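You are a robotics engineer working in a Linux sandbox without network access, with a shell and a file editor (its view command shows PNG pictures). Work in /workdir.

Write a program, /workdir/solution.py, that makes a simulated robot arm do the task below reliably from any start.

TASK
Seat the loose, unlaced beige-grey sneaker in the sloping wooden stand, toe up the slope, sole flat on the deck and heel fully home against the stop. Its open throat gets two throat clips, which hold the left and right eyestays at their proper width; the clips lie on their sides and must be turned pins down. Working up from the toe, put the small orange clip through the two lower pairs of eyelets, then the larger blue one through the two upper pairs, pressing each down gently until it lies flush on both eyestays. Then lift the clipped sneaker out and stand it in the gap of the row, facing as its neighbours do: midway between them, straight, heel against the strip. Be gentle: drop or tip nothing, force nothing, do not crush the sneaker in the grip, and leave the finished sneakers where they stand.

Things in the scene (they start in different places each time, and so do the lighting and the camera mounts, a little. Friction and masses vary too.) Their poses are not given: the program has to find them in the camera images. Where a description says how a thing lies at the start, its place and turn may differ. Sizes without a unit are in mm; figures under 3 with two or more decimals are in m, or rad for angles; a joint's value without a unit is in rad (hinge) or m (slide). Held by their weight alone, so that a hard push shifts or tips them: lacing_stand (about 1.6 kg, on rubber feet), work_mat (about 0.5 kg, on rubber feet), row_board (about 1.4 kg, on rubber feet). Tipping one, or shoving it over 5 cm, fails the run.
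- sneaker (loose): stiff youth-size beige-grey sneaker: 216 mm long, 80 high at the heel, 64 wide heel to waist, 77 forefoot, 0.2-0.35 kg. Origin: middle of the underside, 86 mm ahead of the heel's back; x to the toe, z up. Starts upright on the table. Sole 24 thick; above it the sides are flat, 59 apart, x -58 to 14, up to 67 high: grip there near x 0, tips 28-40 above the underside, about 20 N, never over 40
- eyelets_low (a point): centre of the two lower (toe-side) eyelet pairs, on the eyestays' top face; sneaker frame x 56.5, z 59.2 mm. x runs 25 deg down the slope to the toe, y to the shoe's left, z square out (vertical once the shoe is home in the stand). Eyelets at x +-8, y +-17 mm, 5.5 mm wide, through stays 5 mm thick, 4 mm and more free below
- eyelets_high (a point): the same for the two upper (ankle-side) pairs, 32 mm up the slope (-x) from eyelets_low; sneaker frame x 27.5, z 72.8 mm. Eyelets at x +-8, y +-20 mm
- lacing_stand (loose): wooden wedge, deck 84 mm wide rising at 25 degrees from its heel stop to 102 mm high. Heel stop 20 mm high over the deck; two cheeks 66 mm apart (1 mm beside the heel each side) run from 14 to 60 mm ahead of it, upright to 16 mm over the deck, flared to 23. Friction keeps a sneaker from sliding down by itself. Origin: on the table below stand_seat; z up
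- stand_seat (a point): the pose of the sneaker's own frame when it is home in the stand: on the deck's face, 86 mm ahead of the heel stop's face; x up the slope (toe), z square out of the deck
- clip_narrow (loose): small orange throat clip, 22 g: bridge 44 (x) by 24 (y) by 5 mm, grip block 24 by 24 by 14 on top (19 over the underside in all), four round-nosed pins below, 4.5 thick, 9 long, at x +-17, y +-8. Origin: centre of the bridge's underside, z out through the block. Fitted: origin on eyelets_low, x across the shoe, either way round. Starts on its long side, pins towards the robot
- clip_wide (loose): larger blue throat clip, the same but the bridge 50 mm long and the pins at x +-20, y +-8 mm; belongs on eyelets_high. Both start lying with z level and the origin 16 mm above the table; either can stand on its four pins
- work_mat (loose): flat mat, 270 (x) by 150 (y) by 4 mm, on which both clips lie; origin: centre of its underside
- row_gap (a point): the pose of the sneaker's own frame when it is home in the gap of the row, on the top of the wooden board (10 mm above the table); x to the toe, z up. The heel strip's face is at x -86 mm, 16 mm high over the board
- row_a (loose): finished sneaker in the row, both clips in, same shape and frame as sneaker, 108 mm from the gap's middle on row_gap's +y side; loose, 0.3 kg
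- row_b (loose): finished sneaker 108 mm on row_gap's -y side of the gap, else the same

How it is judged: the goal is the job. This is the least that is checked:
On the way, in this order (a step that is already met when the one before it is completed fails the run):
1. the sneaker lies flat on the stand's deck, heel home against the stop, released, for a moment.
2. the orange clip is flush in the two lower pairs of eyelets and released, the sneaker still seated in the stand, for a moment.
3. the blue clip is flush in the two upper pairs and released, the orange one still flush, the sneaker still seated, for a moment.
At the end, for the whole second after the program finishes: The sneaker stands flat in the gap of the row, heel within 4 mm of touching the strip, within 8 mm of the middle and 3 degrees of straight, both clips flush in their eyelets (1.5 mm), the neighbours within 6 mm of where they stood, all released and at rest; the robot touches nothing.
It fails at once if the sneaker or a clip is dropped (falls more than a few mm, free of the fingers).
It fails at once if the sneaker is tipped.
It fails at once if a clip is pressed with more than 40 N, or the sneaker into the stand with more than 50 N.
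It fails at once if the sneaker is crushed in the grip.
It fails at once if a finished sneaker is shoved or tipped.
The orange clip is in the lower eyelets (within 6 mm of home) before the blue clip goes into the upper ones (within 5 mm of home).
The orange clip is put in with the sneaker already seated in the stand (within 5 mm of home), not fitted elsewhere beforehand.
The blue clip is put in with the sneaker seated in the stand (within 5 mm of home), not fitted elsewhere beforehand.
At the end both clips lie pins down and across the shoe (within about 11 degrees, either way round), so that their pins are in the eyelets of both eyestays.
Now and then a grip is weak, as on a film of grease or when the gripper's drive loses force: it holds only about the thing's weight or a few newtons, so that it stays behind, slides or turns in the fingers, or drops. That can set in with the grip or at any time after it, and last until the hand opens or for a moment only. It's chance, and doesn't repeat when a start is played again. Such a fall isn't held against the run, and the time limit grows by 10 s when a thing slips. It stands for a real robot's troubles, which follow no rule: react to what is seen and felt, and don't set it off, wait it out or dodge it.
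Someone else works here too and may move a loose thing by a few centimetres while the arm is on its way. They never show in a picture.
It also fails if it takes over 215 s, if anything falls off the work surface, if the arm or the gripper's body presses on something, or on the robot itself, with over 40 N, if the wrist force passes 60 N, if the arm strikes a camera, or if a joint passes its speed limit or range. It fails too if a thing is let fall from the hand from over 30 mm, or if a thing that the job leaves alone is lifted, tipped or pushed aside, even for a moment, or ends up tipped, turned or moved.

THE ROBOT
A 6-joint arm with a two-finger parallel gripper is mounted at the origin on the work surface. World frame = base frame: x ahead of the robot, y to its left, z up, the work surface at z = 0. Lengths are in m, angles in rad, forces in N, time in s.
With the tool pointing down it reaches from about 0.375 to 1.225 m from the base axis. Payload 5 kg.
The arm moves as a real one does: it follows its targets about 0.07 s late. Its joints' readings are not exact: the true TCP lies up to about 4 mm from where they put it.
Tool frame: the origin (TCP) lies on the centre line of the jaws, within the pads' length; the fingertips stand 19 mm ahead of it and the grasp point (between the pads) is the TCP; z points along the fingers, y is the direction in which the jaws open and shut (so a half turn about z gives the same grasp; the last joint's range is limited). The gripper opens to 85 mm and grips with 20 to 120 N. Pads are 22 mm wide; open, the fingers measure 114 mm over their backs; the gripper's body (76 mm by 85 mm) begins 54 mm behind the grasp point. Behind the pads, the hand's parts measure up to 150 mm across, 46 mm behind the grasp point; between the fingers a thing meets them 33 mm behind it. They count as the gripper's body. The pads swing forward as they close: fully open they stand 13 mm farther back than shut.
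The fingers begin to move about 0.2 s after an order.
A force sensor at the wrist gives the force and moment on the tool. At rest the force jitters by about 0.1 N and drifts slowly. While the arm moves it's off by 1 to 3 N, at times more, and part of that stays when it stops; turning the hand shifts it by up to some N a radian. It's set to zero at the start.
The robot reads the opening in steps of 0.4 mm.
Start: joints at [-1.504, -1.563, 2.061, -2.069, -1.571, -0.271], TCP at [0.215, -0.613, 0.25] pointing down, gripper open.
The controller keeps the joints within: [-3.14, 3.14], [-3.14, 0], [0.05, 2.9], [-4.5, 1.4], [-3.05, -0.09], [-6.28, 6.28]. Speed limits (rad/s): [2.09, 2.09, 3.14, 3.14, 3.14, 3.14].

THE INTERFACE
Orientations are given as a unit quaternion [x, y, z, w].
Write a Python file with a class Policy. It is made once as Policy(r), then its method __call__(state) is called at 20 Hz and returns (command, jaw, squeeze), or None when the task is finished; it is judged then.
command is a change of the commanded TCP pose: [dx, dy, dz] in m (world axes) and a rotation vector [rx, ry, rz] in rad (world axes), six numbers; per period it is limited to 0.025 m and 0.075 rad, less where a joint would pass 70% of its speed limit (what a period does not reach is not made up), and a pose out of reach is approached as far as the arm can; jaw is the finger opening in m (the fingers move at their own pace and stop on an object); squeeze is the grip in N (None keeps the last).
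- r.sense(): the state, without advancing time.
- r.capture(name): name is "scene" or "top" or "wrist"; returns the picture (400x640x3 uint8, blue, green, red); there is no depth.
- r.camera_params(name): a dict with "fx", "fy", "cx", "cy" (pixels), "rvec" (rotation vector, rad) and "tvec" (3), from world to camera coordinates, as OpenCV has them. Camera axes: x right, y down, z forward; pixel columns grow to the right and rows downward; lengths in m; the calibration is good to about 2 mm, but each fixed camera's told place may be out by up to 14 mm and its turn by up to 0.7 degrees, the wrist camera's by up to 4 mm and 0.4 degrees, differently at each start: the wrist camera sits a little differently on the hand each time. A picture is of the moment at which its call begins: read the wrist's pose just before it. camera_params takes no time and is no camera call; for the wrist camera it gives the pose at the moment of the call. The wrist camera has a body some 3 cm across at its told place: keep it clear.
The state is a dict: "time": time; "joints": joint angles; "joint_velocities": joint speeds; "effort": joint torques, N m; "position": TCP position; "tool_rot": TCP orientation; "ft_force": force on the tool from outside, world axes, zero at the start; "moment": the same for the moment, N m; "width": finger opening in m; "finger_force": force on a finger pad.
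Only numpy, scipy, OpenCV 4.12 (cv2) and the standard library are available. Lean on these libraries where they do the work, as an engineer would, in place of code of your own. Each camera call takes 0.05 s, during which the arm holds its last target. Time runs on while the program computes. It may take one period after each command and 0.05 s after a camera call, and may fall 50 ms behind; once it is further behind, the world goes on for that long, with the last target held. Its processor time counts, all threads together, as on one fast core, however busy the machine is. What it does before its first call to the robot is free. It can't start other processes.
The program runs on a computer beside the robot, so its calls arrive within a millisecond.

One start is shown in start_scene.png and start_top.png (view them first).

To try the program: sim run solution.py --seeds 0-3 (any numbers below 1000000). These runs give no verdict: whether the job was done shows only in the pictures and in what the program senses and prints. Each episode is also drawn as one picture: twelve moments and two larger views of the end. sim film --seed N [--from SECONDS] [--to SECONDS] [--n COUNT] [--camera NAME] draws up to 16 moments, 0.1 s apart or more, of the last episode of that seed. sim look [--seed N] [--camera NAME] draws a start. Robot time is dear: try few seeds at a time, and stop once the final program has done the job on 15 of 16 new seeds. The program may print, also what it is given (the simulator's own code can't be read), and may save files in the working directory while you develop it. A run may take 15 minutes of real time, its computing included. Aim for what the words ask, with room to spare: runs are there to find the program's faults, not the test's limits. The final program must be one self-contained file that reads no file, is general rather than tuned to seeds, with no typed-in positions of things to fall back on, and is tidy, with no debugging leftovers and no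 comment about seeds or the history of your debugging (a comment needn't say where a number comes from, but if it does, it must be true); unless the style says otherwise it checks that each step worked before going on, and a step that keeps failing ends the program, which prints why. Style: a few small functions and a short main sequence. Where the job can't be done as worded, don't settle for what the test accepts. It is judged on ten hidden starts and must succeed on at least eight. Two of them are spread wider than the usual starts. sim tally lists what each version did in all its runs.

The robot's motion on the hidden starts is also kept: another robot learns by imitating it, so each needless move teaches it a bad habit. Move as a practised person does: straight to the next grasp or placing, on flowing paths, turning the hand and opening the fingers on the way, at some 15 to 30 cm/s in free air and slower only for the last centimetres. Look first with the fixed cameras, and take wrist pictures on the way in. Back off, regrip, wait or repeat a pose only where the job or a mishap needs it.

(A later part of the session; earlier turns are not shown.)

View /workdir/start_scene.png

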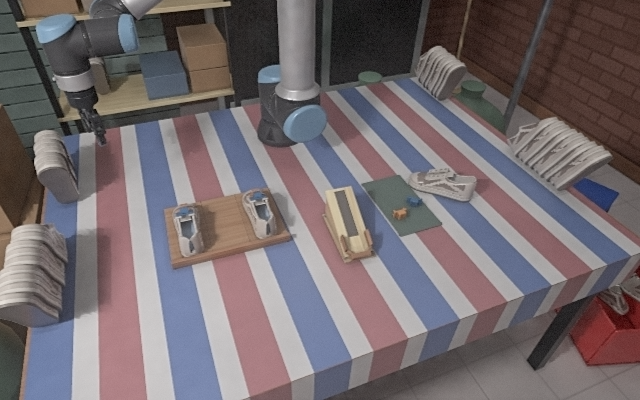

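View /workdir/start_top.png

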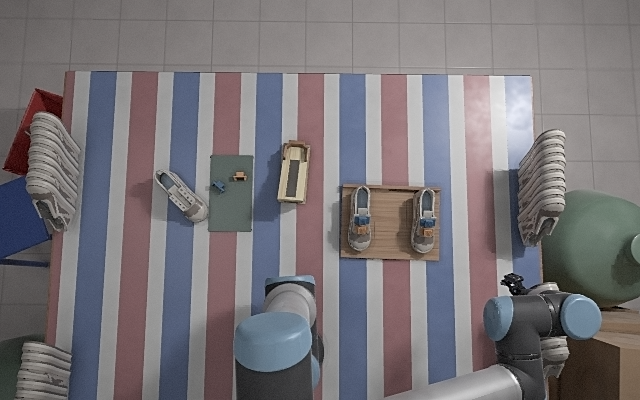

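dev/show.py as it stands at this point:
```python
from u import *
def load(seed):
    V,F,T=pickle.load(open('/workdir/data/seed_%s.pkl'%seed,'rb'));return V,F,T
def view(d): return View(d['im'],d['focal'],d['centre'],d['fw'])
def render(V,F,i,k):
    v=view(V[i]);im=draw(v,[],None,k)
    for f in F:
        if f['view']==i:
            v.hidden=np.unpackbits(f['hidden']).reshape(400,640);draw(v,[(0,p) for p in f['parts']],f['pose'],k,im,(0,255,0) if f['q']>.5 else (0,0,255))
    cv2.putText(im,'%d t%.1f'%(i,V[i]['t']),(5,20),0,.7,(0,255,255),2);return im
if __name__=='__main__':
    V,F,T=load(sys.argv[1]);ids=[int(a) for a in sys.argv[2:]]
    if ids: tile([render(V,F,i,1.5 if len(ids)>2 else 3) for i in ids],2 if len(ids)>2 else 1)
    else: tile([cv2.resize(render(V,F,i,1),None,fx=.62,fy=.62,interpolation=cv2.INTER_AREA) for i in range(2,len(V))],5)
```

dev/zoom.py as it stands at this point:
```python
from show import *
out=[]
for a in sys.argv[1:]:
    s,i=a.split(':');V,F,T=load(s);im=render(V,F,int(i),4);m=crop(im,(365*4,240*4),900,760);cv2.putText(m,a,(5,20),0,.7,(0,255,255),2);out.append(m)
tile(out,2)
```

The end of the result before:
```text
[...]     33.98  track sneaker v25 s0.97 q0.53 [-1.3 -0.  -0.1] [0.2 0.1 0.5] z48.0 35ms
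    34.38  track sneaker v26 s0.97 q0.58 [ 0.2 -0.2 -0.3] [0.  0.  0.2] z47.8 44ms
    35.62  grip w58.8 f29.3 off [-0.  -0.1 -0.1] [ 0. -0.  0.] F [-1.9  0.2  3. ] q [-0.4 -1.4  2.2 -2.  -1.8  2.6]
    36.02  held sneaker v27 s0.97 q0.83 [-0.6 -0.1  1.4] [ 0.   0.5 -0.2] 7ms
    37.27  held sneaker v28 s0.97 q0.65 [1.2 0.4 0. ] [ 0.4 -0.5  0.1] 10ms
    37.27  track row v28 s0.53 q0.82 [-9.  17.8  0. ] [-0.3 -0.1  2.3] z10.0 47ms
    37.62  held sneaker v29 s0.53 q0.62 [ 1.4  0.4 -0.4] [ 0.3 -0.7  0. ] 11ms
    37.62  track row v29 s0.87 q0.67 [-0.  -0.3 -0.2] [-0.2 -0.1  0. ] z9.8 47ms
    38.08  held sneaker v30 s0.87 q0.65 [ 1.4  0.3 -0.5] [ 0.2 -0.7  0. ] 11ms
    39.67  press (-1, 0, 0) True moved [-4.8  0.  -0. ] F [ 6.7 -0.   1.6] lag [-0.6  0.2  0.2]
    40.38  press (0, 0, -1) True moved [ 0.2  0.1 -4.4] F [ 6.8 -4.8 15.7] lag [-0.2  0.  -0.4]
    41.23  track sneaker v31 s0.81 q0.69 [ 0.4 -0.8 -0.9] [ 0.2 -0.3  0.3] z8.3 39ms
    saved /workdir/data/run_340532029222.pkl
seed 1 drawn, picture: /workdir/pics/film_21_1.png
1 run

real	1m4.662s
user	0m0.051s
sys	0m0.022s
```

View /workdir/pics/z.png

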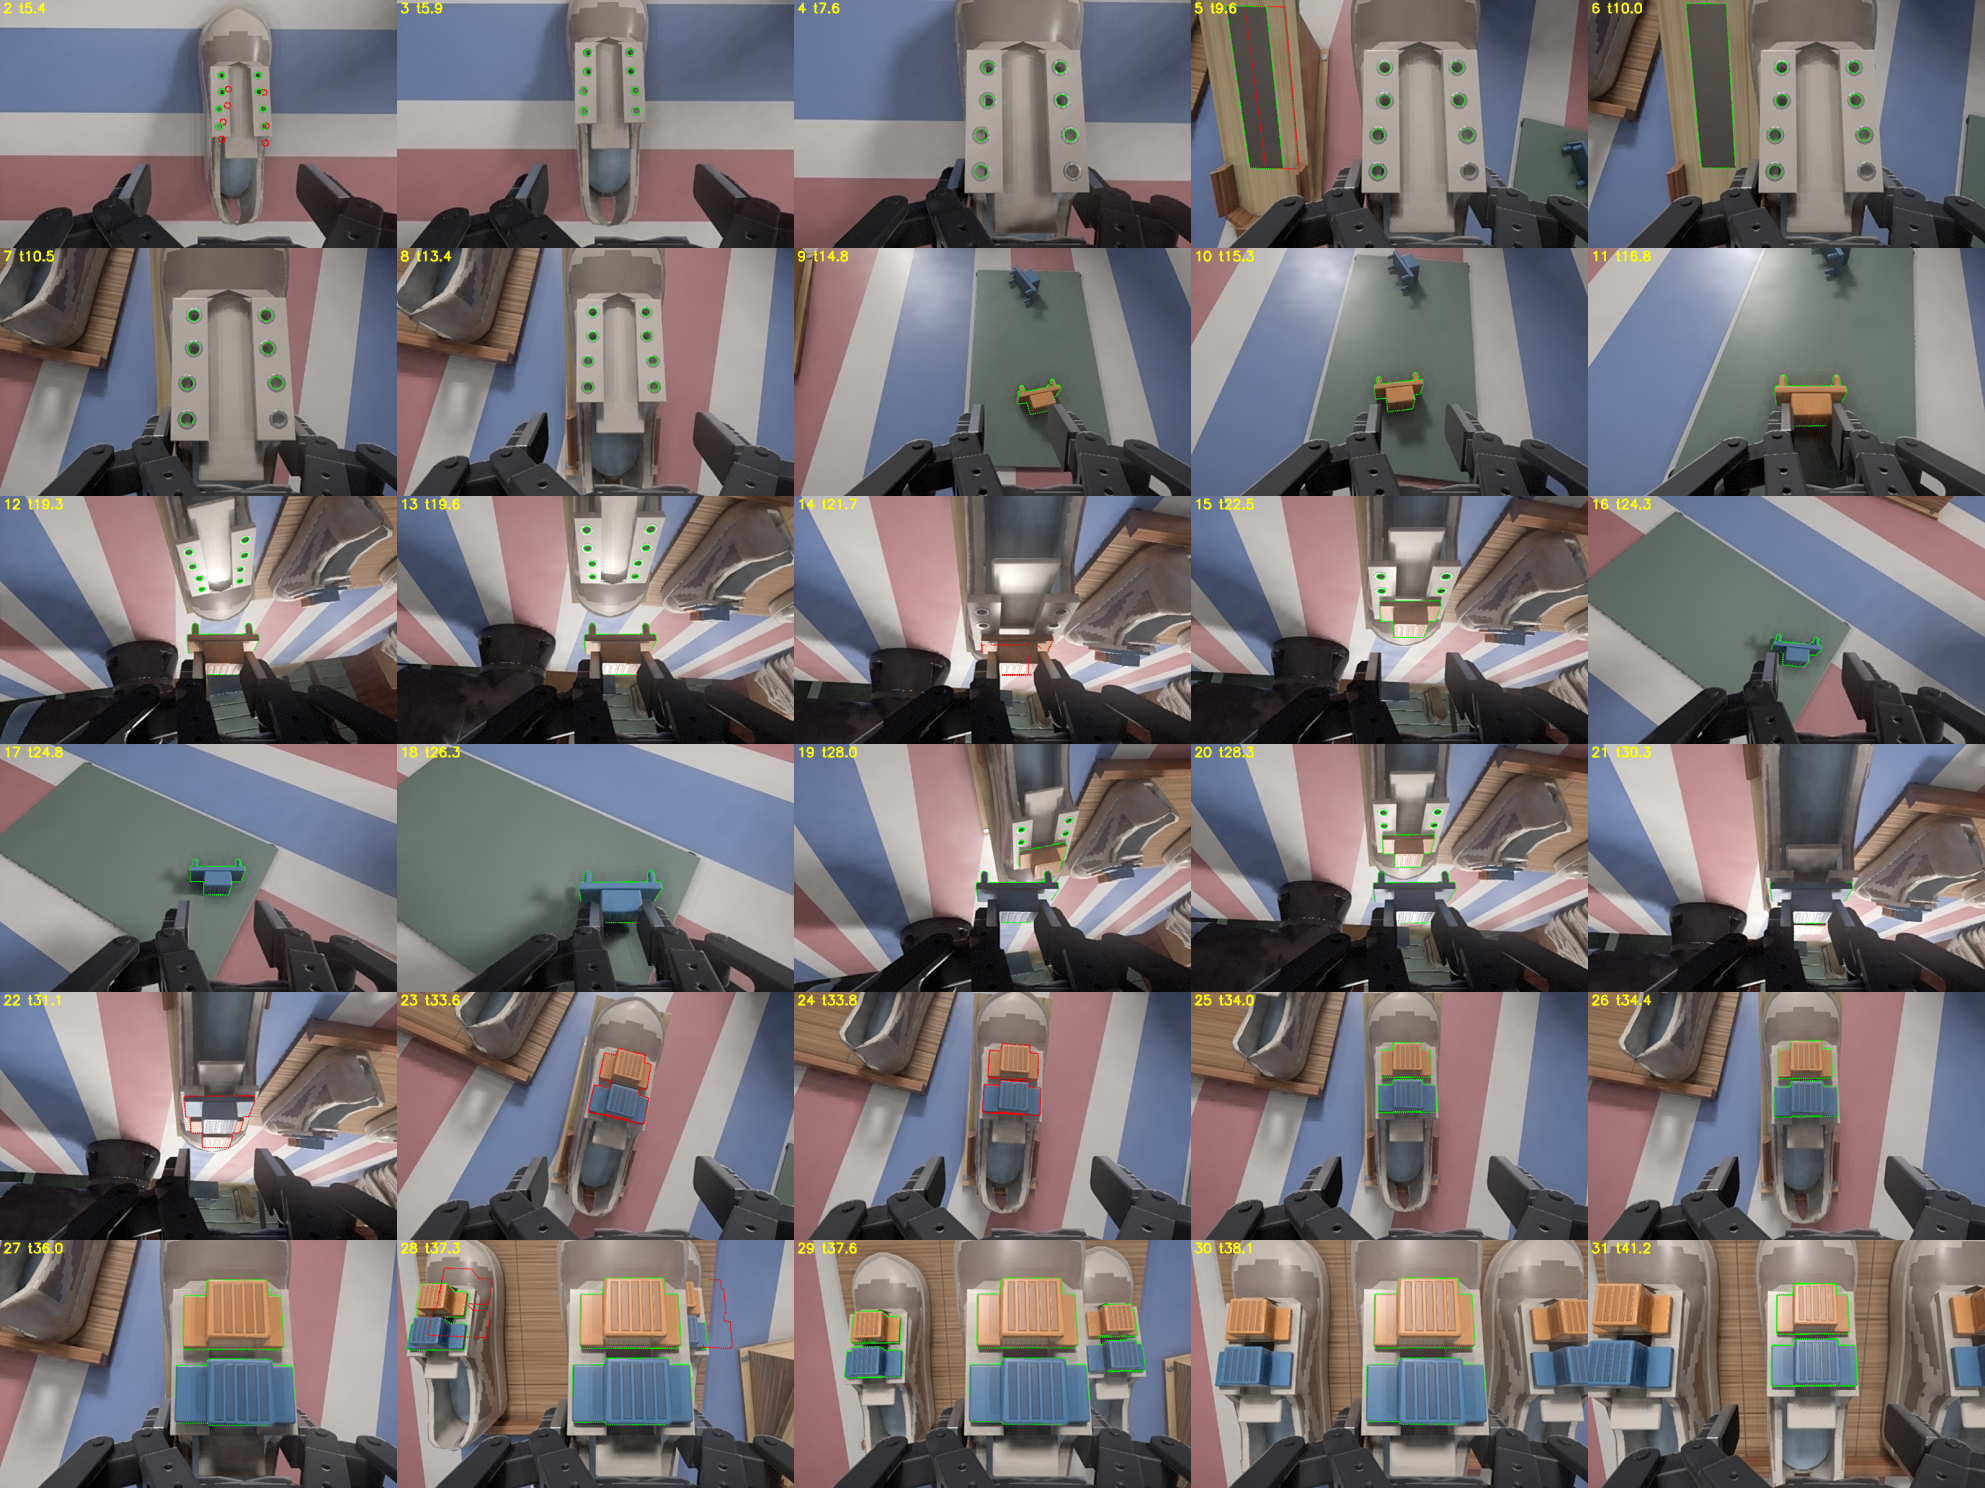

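```bash
cd /workdir; cat > dev/zoom.py <<'E'
from show import *
out=[]
for a in sys.argv[1:]:
    s,i=a.split(':');V,F,T=load(s);im=render(V,F,int(i),6);f=[f for f in F if f['view']==int(i)];c=(365,240)
    if f:
        f=max(f,key=lambda f:f['q']);c=view(V[int(i)]).project(np.vstack([np.vstack(p) for p in f['parts']]),f['pose']).mean(0)
    m=crop(im,np.array(c)*6,950,800);cv2.putText(m,a,(5,20),0,.7,(0,255,255),2);out.append(m)
tile(out,2)
E
python3 dev/zoom.py 1:24 1:31 1:17 1:14
```

View /workdir/pics/z.png

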